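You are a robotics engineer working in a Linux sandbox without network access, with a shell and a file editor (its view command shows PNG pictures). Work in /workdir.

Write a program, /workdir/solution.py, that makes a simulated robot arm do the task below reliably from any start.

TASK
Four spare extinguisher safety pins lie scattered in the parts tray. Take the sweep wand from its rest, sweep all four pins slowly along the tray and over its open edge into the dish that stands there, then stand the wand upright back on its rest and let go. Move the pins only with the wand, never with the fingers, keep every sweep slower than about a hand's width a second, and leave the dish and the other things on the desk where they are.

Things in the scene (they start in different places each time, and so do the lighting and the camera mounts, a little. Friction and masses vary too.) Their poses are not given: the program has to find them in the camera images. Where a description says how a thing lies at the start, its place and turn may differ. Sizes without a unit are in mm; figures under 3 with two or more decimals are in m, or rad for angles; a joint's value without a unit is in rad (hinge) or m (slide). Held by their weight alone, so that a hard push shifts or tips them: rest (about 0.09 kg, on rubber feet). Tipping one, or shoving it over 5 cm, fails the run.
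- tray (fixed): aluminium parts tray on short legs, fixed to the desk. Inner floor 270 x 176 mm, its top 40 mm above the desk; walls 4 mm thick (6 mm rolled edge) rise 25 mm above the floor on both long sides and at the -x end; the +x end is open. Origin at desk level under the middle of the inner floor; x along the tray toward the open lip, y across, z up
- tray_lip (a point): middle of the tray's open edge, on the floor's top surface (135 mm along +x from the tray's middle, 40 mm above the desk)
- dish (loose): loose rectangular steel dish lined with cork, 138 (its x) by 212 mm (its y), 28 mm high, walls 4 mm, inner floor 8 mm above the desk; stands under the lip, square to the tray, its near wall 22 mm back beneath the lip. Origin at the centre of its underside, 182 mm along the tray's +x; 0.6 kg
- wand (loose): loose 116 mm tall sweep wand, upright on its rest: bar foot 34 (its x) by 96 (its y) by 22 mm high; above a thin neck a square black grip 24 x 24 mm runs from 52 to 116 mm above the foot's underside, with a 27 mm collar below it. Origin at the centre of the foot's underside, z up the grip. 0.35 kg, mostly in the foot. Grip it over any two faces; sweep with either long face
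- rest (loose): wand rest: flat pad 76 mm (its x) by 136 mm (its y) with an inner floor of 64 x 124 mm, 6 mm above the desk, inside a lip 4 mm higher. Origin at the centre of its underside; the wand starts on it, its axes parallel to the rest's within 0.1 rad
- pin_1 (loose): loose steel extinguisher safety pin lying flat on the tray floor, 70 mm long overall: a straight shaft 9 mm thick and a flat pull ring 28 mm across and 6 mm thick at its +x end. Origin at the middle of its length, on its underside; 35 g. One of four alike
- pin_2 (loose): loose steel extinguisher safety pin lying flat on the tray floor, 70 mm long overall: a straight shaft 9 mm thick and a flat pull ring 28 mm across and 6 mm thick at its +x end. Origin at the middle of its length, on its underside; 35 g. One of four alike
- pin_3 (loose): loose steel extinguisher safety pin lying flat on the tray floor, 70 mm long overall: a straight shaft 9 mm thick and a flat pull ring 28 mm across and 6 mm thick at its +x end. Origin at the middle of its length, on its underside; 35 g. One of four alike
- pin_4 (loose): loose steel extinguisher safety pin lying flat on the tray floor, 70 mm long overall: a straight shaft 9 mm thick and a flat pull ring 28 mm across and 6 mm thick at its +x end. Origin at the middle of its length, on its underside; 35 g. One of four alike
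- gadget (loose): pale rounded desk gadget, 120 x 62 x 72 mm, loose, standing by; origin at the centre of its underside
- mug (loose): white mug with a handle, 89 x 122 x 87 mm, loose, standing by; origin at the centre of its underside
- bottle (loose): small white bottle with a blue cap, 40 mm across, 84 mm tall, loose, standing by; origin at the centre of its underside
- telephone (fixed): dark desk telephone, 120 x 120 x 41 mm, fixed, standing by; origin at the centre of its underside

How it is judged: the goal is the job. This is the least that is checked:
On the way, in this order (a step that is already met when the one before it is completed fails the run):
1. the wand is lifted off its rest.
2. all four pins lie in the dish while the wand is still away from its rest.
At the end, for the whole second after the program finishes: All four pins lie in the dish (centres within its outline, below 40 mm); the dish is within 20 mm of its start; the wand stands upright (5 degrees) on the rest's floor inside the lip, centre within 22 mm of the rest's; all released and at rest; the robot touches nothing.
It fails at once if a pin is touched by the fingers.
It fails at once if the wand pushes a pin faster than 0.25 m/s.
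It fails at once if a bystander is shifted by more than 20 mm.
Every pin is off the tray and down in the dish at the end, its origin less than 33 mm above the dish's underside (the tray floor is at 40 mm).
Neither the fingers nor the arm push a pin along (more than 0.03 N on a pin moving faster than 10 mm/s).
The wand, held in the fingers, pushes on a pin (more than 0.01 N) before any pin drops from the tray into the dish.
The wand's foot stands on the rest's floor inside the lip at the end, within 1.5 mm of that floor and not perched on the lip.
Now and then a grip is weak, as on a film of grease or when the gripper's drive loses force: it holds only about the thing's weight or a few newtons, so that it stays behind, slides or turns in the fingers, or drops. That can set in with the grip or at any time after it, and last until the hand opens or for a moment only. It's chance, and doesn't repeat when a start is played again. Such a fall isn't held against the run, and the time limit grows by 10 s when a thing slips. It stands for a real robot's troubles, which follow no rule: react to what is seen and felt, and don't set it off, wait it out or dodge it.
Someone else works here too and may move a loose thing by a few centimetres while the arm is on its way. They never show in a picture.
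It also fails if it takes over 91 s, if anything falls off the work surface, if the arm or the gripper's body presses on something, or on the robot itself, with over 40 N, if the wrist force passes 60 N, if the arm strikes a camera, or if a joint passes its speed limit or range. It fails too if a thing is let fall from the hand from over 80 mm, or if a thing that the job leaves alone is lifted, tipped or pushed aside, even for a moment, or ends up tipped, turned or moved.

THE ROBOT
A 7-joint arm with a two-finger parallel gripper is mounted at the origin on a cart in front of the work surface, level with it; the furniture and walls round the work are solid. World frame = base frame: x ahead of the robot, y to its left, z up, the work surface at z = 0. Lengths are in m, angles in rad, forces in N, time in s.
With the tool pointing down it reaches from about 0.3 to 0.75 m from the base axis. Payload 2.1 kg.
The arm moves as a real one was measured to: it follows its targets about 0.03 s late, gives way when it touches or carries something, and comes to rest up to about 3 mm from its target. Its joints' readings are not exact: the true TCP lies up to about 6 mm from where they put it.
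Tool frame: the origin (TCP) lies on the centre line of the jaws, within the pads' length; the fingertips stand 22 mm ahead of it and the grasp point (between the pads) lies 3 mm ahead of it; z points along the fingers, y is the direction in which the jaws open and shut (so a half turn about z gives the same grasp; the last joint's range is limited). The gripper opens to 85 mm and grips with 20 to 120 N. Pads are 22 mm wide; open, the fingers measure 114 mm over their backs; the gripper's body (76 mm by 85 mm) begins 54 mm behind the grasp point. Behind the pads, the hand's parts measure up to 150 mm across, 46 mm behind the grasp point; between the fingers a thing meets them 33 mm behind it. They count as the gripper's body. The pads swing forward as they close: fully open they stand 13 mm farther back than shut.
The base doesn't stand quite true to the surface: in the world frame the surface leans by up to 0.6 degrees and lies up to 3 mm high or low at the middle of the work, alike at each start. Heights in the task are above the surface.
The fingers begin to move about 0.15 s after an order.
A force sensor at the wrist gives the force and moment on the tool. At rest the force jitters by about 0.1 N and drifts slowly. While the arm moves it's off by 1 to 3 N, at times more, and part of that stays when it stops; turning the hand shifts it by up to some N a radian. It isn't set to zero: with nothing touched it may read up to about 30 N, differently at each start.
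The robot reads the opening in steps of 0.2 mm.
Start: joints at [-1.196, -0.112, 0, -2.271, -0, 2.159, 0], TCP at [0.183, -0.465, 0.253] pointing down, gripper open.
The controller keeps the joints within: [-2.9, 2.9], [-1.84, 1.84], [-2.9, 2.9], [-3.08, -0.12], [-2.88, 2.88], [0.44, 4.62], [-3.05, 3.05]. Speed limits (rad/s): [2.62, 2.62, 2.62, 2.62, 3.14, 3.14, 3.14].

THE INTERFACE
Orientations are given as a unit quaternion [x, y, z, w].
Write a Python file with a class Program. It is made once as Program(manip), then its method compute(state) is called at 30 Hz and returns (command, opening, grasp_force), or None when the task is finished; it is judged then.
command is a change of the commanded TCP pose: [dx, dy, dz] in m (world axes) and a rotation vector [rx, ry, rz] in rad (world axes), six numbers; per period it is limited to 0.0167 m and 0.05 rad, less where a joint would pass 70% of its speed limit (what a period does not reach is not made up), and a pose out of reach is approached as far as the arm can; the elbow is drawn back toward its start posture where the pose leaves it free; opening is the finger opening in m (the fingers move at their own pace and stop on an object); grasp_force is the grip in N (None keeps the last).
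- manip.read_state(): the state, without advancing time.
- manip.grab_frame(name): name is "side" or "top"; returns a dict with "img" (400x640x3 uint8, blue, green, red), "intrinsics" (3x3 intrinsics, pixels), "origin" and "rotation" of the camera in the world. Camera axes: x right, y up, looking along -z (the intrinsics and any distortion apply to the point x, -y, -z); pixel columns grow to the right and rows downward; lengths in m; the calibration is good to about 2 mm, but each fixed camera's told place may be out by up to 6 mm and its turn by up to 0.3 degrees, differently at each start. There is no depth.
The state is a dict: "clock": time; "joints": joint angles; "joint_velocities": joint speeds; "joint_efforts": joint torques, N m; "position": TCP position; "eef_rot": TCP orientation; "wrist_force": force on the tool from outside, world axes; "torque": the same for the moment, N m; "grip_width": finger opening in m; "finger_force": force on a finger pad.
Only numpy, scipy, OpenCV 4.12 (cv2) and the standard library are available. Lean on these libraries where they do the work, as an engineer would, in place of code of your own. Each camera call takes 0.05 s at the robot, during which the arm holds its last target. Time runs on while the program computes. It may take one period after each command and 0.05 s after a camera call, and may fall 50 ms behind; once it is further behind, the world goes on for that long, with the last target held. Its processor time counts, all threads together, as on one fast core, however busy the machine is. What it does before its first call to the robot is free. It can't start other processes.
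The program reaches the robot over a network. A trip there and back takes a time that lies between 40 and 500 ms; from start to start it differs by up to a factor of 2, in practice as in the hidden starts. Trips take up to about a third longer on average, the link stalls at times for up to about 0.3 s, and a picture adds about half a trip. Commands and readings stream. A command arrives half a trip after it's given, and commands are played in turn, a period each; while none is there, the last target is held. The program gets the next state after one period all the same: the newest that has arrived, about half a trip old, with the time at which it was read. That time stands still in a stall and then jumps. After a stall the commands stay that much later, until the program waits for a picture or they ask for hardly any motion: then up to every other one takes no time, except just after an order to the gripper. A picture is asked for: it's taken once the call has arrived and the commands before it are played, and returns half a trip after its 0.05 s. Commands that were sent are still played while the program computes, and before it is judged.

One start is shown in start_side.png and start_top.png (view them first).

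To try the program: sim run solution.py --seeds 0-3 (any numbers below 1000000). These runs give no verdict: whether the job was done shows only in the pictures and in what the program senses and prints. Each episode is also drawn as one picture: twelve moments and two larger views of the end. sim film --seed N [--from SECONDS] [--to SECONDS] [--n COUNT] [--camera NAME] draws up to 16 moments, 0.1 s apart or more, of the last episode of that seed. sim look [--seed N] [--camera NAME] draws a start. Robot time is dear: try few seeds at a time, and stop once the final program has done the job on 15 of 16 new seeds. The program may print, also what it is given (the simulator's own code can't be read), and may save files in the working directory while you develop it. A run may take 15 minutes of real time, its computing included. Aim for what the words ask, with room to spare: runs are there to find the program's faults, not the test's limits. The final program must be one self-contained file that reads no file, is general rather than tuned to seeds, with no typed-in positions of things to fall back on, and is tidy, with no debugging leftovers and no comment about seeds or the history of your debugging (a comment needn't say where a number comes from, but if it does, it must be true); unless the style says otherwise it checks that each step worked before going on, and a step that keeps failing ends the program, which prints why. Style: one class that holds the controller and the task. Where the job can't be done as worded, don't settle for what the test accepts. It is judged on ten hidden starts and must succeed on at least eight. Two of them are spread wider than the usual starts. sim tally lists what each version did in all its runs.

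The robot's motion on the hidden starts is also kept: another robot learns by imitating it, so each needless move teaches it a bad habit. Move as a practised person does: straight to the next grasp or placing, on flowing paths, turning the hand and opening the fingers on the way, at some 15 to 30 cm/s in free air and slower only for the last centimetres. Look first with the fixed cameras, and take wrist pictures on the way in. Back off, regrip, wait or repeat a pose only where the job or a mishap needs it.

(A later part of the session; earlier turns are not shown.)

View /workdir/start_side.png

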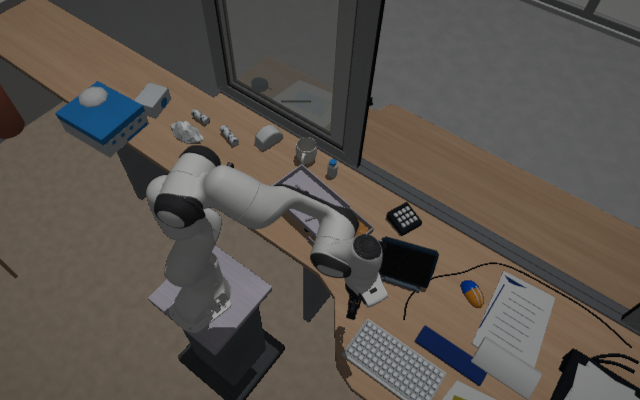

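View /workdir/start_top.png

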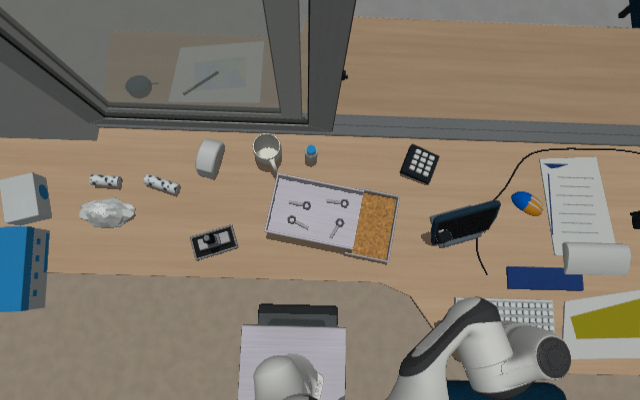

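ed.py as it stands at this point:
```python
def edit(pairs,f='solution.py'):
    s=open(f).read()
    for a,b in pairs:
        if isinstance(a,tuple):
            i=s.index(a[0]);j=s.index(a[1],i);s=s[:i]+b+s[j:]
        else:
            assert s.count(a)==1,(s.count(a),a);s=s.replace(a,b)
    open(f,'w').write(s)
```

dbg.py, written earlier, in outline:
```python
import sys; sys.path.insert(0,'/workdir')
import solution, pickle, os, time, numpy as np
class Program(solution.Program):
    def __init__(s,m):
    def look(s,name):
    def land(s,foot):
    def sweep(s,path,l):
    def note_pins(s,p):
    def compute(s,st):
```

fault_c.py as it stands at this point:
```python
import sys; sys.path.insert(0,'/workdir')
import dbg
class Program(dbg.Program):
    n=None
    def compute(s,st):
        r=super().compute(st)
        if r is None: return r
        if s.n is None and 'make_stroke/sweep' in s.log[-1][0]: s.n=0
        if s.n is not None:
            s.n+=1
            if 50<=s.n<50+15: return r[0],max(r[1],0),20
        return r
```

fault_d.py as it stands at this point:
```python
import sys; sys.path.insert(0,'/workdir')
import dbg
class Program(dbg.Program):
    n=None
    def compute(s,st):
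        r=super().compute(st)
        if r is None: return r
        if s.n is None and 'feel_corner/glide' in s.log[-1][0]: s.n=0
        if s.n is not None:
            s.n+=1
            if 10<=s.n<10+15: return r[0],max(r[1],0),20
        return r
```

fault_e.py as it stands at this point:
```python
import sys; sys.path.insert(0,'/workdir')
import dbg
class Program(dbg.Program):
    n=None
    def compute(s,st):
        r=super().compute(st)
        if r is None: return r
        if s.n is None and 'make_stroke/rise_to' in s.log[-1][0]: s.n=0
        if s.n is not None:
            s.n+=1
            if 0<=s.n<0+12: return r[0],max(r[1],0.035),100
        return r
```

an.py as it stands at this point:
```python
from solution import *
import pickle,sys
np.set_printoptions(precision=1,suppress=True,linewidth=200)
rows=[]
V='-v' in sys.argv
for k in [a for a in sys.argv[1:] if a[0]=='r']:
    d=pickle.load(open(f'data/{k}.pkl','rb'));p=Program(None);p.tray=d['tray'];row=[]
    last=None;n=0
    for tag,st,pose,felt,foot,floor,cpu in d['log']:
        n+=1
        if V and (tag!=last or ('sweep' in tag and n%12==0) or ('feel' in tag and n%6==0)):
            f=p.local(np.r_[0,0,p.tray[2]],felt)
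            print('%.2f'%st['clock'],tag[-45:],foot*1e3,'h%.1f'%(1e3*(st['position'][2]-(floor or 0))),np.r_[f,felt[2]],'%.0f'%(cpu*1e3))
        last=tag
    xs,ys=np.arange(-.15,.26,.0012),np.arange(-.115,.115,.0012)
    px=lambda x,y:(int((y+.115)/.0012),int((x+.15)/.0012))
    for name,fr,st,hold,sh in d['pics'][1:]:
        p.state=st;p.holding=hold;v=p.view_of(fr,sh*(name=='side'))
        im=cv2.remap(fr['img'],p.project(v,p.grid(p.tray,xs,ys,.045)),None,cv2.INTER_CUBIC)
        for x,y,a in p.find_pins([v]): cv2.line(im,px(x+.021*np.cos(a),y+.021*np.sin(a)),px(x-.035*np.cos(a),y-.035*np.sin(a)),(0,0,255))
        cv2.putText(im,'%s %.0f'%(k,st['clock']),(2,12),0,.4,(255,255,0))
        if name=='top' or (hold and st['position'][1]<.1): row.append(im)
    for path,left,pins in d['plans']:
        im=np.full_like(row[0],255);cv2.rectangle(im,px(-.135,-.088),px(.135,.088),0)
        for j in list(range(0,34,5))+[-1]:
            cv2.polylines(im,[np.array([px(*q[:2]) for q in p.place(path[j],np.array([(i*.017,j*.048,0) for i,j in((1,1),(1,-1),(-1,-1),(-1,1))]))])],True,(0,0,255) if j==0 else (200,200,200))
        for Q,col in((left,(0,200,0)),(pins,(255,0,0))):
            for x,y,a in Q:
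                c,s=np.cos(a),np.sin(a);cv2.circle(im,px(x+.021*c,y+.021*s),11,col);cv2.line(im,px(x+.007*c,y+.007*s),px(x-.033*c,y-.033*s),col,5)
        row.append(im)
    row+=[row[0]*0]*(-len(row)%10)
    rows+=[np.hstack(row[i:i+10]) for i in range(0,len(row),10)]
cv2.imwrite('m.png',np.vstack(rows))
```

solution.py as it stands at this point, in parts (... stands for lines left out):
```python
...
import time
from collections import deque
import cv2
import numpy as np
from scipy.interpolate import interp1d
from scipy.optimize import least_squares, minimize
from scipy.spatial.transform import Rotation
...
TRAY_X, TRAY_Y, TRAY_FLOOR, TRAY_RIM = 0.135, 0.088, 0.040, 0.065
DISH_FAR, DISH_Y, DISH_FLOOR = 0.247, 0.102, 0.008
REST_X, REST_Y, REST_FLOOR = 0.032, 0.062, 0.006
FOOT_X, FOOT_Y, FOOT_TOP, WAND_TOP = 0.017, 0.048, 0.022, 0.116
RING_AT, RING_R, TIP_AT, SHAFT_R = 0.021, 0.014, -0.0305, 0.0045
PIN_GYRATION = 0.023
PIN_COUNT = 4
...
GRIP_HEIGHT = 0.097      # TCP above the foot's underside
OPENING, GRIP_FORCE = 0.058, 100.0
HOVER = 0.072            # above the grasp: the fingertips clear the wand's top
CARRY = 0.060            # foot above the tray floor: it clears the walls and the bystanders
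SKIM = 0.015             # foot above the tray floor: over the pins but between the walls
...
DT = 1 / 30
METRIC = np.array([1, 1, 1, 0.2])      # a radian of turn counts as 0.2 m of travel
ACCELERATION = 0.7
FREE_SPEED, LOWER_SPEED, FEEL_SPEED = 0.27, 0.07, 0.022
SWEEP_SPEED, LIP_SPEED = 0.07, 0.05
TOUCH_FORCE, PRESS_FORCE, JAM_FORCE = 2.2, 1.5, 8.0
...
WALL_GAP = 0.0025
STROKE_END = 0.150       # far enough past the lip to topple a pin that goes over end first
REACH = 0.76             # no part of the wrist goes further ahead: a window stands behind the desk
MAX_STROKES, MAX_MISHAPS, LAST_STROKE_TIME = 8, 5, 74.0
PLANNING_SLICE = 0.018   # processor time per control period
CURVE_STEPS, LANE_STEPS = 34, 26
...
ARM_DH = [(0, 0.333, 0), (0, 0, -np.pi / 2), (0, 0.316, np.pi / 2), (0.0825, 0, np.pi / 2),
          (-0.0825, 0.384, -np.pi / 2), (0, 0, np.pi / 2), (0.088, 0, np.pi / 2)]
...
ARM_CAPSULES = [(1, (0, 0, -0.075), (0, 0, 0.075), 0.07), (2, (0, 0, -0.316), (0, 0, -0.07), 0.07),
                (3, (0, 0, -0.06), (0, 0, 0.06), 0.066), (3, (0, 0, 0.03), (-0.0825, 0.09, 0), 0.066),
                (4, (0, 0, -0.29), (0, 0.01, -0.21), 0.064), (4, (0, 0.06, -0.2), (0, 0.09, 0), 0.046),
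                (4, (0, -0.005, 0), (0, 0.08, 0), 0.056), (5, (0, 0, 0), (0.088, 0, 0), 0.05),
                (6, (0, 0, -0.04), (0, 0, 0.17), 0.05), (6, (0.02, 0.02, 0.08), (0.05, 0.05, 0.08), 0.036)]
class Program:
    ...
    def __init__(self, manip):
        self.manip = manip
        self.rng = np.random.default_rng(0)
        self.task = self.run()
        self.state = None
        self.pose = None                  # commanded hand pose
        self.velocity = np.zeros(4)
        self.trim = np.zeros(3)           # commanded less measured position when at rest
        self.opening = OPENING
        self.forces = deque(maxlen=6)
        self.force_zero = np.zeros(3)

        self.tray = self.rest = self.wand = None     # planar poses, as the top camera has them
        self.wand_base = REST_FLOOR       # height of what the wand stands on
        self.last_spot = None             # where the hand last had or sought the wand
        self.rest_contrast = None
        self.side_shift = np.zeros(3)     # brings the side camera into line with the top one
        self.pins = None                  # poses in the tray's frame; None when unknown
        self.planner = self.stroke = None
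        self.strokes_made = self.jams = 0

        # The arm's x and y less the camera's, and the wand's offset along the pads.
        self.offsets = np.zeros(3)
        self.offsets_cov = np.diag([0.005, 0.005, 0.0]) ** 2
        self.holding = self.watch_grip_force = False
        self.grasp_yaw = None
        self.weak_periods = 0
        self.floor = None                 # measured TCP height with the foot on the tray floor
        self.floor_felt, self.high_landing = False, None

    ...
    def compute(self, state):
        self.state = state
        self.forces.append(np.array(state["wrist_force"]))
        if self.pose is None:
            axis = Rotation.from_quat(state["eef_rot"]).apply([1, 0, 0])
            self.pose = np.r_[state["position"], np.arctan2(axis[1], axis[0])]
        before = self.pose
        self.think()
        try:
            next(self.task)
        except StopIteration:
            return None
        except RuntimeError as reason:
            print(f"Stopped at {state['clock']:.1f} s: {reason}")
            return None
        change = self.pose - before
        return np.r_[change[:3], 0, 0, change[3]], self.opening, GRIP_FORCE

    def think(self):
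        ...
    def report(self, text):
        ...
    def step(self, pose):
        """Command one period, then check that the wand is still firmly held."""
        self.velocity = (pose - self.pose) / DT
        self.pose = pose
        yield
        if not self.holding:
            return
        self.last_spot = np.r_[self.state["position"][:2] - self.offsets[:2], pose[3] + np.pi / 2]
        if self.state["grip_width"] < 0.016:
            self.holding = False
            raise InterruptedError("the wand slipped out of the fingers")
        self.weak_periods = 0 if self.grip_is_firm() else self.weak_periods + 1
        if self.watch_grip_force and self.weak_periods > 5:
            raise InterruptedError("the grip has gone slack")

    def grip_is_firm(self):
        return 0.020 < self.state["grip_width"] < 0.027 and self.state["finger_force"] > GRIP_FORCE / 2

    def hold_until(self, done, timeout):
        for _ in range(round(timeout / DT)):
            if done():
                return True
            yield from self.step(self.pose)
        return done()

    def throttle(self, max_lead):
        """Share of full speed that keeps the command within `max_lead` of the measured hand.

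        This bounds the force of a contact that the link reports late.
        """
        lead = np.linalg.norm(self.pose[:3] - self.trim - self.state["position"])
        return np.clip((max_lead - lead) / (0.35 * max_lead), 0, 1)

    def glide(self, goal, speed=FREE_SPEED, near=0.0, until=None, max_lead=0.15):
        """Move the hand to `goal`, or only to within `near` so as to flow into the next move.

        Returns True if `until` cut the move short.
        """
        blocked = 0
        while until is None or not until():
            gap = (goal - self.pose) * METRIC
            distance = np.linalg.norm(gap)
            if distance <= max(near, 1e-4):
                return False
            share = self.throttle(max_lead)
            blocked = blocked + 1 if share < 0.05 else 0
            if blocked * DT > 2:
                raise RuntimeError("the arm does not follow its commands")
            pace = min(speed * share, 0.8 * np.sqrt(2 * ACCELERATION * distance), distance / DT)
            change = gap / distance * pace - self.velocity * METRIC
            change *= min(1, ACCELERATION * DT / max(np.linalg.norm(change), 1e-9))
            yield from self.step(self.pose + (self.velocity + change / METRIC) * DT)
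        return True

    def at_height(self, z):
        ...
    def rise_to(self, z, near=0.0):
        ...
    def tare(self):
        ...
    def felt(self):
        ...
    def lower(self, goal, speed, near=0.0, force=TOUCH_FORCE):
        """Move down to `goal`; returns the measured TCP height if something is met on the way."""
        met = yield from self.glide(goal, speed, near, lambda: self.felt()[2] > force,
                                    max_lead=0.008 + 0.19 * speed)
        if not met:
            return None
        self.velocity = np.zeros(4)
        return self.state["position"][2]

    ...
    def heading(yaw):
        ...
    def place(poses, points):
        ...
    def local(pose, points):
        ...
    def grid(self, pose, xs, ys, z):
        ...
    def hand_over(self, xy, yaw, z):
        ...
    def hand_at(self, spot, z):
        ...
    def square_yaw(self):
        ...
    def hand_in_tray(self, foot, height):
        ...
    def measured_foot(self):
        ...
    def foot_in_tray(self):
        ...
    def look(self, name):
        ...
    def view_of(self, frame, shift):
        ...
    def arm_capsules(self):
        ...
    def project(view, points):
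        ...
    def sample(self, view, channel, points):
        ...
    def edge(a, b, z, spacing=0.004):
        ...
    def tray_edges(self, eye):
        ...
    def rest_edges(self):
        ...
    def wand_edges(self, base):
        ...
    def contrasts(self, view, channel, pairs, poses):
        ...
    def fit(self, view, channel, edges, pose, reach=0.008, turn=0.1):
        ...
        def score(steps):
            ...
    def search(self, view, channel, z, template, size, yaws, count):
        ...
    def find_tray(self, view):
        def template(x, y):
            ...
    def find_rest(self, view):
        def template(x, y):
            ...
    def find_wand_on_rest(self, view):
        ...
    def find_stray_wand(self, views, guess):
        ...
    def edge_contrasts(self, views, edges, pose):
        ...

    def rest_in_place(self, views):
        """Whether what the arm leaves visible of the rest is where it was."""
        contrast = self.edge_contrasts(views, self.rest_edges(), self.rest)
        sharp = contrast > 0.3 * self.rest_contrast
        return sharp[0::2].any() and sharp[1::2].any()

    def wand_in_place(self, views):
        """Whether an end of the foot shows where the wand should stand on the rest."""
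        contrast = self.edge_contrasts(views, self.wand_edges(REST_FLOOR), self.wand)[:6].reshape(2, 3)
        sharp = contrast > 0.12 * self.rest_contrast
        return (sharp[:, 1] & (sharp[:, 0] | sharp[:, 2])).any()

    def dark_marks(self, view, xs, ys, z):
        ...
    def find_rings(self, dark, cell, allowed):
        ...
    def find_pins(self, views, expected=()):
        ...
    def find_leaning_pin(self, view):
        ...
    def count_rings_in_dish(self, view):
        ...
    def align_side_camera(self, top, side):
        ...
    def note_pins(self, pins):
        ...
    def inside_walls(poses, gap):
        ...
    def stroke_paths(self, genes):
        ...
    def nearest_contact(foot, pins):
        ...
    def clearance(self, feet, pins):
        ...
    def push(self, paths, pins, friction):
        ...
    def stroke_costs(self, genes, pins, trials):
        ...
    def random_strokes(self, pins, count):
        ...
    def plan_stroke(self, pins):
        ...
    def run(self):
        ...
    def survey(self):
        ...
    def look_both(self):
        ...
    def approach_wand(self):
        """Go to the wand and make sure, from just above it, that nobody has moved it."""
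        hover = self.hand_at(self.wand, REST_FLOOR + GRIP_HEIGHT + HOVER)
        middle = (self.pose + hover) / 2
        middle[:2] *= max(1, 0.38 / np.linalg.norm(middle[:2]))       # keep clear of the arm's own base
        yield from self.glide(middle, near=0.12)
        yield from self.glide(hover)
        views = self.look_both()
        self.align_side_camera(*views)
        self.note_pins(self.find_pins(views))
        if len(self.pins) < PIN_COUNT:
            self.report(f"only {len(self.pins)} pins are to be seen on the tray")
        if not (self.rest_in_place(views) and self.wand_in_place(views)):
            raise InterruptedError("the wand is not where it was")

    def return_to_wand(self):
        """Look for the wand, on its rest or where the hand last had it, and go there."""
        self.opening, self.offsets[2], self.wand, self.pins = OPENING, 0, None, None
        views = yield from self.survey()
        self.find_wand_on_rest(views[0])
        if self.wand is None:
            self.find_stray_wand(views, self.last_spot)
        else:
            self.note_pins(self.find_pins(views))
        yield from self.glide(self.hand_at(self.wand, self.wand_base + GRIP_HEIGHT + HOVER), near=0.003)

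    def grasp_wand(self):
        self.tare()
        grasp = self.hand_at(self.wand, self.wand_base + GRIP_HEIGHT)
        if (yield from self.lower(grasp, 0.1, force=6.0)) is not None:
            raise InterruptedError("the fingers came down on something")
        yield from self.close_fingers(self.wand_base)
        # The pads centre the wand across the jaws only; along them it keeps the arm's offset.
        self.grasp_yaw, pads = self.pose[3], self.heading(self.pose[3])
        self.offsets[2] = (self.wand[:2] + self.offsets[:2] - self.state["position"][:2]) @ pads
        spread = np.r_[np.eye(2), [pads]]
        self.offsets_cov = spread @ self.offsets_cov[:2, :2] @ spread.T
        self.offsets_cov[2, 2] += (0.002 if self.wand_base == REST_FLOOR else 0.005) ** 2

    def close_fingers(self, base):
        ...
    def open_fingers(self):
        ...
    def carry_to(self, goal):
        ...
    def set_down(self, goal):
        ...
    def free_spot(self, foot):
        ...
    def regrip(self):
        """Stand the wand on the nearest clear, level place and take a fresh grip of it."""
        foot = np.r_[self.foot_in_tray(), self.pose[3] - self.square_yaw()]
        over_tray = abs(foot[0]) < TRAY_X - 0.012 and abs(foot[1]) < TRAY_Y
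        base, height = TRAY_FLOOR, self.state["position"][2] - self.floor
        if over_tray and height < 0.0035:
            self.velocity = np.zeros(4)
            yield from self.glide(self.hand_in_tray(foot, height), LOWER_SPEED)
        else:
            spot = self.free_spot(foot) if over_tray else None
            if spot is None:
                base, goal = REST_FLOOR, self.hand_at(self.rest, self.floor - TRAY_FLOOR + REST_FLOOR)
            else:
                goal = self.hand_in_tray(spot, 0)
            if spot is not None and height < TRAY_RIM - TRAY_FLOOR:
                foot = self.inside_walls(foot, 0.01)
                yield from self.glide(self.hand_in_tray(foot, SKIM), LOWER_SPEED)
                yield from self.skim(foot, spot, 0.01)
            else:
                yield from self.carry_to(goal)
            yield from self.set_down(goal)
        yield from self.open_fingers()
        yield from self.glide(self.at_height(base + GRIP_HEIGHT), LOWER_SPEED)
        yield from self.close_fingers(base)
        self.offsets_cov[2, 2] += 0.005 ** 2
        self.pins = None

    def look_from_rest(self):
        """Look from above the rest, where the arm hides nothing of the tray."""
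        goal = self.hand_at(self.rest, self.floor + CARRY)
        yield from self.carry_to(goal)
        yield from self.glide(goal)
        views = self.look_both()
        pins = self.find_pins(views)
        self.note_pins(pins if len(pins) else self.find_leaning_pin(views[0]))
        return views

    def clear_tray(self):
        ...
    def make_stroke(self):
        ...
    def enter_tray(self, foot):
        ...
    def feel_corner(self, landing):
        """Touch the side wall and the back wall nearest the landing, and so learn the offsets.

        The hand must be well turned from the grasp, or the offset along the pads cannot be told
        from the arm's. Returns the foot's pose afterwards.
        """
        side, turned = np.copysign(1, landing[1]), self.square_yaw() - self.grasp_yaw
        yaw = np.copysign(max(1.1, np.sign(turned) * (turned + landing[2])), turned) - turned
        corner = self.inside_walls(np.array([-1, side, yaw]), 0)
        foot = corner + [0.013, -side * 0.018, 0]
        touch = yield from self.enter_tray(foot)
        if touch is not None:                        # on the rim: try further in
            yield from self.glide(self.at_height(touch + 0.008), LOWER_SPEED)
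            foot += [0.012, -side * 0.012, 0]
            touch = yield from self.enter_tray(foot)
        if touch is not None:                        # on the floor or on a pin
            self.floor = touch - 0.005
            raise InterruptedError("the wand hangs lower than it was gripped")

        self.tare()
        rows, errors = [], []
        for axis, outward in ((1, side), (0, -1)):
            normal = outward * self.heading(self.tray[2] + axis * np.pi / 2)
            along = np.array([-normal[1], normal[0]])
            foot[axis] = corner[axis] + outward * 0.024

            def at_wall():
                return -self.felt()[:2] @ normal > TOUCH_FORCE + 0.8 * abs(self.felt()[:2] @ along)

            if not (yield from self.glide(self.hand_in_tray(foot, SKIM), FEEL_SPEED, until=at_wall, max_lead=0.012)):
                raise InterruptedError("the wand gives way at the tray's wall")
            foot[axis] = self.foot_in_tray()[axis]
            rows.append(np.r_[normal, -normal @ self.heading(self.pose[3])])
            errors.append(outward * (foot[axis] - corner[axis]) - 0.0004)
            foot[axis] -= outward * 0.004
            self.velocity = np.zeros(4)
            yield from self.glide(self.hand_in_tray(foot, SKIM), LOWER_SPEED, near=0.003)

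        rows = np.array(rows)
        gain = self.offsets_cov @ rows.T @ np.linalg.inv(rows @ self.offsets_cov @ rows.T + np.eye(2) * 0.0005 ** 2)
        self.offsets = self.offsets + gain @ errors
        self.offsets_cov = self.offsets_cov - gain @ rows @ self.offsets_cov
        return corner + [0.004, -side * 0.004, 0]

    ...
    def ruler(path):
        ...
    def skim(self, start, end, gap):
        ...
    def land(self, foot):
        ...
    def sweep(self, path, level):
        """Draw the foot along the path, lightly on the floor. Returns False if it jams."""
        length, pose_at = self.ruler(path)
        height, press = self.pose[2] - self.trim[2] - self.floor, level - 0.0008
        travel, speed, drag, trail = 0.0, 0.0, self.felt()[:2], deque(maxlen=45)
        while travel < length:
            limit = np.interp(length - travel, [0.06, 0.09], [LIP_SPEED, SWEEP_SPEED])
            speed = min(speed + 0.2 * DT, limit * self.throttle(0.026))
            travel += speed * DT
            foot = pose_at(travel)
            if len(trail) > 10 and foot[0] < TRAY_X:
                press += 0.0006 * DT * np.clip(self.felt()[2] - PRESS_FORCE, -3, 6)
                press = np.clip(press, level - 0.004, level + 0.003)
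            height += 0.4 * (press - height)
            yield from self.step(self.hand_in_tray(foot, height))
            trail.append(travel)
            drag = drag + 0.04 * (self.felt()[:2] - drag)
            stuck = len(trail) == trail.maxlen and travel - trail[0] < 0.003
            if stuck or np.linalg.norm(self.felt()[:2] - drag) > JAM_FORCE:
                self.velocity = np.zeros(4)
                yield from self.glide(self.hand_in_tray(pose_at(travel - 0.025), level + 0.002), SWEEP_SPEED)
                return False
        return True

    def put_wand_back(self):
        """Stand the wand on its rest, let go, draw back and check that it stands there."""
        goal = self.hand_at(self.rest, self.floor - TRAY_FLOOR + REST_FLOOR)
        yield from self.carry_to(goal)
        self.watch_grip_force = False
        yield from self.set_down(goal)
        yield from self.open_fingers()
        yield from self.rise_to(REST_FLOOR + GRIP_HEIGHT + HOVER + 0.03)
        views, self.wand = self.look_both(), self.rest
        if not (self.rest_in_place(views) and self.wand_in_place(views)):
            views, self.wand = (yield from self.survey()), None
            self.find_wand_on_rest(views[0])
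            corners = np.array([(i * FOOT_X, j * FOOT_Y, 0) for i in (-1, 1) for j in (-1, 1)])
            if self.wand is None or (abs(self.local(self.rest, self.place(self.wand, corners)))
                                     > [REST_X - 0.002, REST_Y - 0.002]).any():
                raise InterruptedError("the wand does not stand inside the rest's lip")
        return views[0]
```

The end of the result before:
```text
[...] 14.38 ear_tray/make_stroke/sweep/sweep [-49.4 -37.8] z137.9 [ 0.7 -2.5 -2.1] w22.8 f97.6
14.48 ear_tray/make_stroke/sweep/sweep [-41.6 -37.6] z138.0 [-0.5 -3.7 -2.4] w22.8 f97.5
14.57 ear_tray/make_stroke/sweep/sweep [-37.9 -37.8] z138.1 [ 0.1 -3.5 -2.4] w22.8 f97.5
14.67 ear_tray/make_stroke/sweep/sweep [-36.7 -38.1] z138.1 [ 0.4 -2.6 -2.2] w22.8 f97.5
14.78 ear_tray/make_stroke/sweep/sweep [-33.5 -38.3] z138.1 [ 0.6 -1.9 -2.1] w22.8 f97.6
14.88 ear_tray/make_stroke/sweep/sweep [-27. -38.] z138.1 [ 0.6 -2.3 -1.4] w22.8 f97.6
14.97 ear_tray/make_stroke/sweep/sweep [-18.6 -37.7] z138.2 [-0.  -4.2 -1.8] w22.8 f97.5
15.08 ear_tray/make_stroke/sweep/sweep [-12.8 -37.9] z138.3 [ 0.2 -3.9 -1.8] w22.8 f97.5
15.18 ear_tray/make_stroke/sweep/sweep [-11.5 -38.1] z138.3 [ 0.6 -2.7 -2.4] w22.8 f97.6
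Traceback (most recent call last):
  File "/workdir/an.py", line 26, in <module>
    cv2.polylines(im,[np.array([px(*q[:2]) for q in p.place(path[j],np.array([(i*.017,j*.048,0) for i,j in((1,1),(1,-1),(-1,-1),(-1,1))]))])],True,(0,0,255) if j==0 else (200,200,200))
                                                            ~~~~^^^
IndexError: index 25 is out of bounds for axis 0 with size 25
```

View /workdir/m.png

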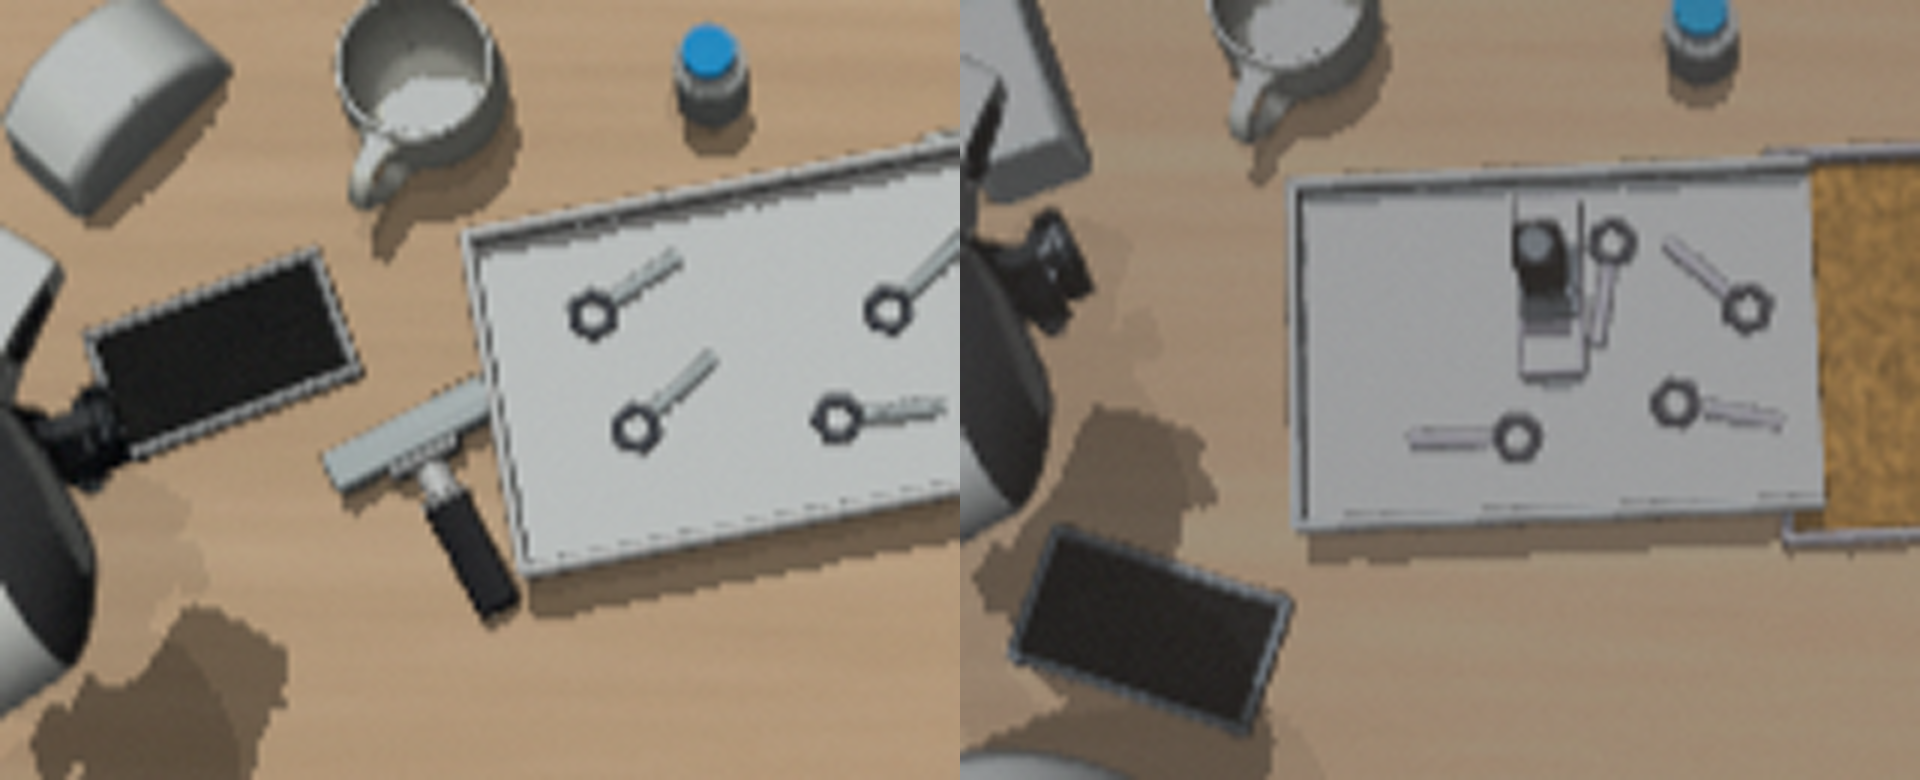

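```bash
cd /workdir; python3 - <<'E'
from ed import edit
edit([
(("    def throttle(","    def glide("),'''    def safe_speed(self, max_lead):
        """The speed at which the command stays about `max_lead` ahead of the measured hand.

        This bounds the force of a contact that the link reports late.
        """
        gaps = np.linalg.norm(np.array(self.commanded) - self.state["position"], axis=1)
        ages = np.arange(len(gaps)) * DT
        lag = max(ages[(gaps + 0.004 * ages).argmin()], DT)
        return max(0.0, min(max_lead / lag, (1.35 * max_lead - gaps[0]) / 0.08))

'''),
("""            share = self.throttle(max_lead)
            blocked = blocked + 1 if share < 0.05 else 0
""","""            safe = self.safe_speed(max_lead)
            blocked = blocked + 1 if safe < 0.002 else 0
"""),
("min(speed * share, 0.8","min(speed, safe, 0.8"),
("max_lead=0.008 + 0.19 * speed","max_lead=0.006 + 0.16 * speed"),
("limit * self.throttle(0.026))","limit, self.safe_speed(0.023))"),
("until=at_wall, max_lead=0.012","until=at_wall, max_lead=0.009"),
("self.lower(grasp, 0.1, force=6.0)","self.lower(grasp, 0.08, force=6.0)"),
("        before = self.pose\n","        before = self.pose\n        self.commanded.appendleft(self.pose[:3] - self.trim)\n"),
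("        self.velocity = np.zeros(4)\n        self.trim","        self.commanded = deque(maxlen=30)   # where the hand was sent, the newest first\n        self.velocity = np.zeros(4)\n        self.trim"),
("self.weak_periods > 5","self.weak_periods > 2"),("> GRIP_FORCE / 2","> 0.75 * GRIP_FORCE"),
("""            else:
                yield from self.carry_to(goal)
            yield from self.set_down(goal)""","""            elif np.linalg.norm(goal[:2] - self.pose[:2]) > 0.03:
                yield from self.carry_to(goal)
            yield from self.set_down(goal)"""),
("""        self.opening, self.offsets[2], self.wand, self.pins = OPENING, 0, None, None
        views = yield from self.survey()
""","""        self.opening, self.offsets[2] = OPENING, 0
        if left_behind:
            hover = self.hand_at(self.wand, REST_FLOOR + GRIP_HEIGHT + HOVER + 0.01)
            yield from self.rise_to(hover[2] - self.trim[2], near=0.02)
            yield from self.glide(hover)
            views = self.look_both()
            pose, _ = self.fit(views[0], "light", self.wand_edges(REST_FLOOR), self.wand, turn=0.03)
            if np.linalg.norm(pose[:2] - self.wand[:2]) < 0.01 and self.wand_in_place(views, pose):
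                self.note_pins(self.find_pins(views))
                return
        self.wand = self.pins = None
        views = yield from self.survey()
"""),
("""    def return_to_wand(self):
        \"\"\"Look for the wand, on its rest or where the hand last had it, and go there.\"\"\"
""","""    def return_to_wand(self):
        \"\"\"Look for the wand, on its rest or where the hand last had it, and go there.\"\"\"
        left_behind = (self.wand is not None and self.wand_base == REST_FLOOR
                       and np.linalg.norm(self.last_spot[:2] - self.wand[:2]) < 0.02)
"""),
("""            raise InterruptedError("the wand is not where it was")""","""            self.wand = None
            raise InterruptedError("the wand is not where it was")"""),
("""            raise InterruptedError("the fingers came down on something")""","""            self.wand = None
            raise InterruptedError("the fingers came down on something")"""),
("    def wand_in_place(self, views):","    def wand_in_place(self, views, pose):"),
("self.wand_edges(REST_FLOOR), self.wand)[:6]","self.wand_edges(REST_FLOOR), pose)[:6]"),
("""        if not (self.rest_in_place(views) and self.wand_in_place(views)):
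            self.wand = None""","""        if not (self.rest_in_place(views) and self.wand_in_place(views, self.wand)):
            self.wand = None"""),
("""        views, self.wand = self.look_both(), self.rest
        if not (self.rest_in_place(views) and self.wand_in_place(views)):
            views, self.wand = (yield from self.survey()), None
""","""        views, self.wand = self.look_both(), None
        if not (self.rest_in_place(views) and self.wand_in_place(views, self.rest)):
            views = yield from self.survey()
"""),
("""                raise InterruptedError("the wand does not stand""","""                self.wand = None
                raise InterruptedError("the wand does not stand"""),
])
edit([("list(range(0,34,5))+[-1]","list(range(0,min(34,len(path)),5))+[-1]")],'an.py')
E
cat > mkfake.sh <<'E'
cat > fault_$1.py <<F
import sys; sys.path.insert(0,'/workdir')
import dbg
class Program(dbg.Program):
    n=None
    def compute(s,st):
        if s.n is None and s.log and '$2' in s.log[-1][0]: s.n=0
        if s.n is not None:
            s.n+=1
            if $3<=s.n<$3+8: st=dict(st,finger_force=30.)
        return super().compute(st)
F
E
bash mkfake.sh c make_stroke/sweep 60; bash mkfake.sh d feel_corner/glide 12
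python3 an.py r5471 r4711 r5263 r5302; cp m.png m0.png
sim run fault_c.py --seeds 11-11 & sim run fault_d.py --seeds 12-12 & sim run fault_e.py --seeds 13-13; wait
```

View /workdir/m0.png

```text
seed 13: ran (40.66 s, 0.35 s of it while the program computed)
  peaks (forces smoothed over 0.04 s; joint_speed as a share of its limit): {'wrist_N': 11.9, 'joint_speed': 0.42}
  printed:
      6.8 s  the grip has gone slack
      7.4 s  the wand slipped out of the fingers
     17.4 s  land 1.5 at [-102.1   37.5    0. ] got [-101.4   35.7] off [-7.3  2.5  1.1]
     23.0 s  stroke 1: 2 pin(s) left on the tray
     26.6 s  land 0.0 at [-97.6 -37.5   0. ] got [-96.6 -38.3] off [-7.3  2.5  1.1]
     32.2 s  stroke 2: 0 pin(s) left on the tray
     39.3 s  done: the tray is clear, 4 pull rings show in the dish, and the wand stands on its rest
    r5716
seed 13 drawn, picture: /workdir/pics/film_29_13.png
1 run
seed 11: ran (46.48 s, 0.13 s of it while the program computed)
  peaks (forces smoothed over 0.04 s; joint_speed as a share of its limit): {'wrist_N': 7.35, 'joint_speed': 0.41}
  printed:
     12.2 s  land 0.3 at [-99.1 -37.5   0. ] got [-97.2 -38.5] off [ 6.   4.2 -4.5]
     14.2 s  the grip has gone slack
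     25.2 s  land -0.1 at [ 22.3 -37.5   0. ] got [ 22.8 -38.9] off [ 5.1  5.7 -5.6]
     28.6 s  stroke 2: 2 pin(s) left on the tray
     32.4 s  land -0.3 at [-76.3 -13.3  61.1] got [-74.7 -12.8] off [ 5.1  5.7 -5.6]
     39.1 s  stroke 3: 0 pin(s) left on the tray
     45.1 s  done: the tray is clear, 4 pull rings show in the dish, and the wand stands on its rest
    r5663
seed 11 drawn, picture: /workdir/pics/film_27_11.png
1 run
seed 12: ran (48.9 s, 0.18 s of it while the program computed)
  peaks (forces smoothed over 0.04 s; joint_speed as a share of its limit): {'wrist_N': 7.97, 'joint_speed': 0.42}
  printed:
      6.2 s  the grip has gone slack
      6.5 s  the wand slipped out of the fingers
     12.3 s  the grip has gone slack
     24.0 s  land 0.1 at [-89.1 -36.3   0. ] got [-88.2 -36.4] off [-0.4  2.   1.2]
     29.2 s  stroke 2: 2 pin(s) left on the tray
     35.4 s  land 0.2 at [-106.6   37.5    0. ] got [-105.3   37.9] off [-0.3  2.   0.9]
     41.0 s  stroke 3: 0 pin(s) left on the tray
     47.5 s  done: the tray is clear, 4 pull rings show in the dish, and the wand stands on its rest
    r5508
seed 12 drawn, picture: /workdir/pics/film_28_12.png
1 run
```

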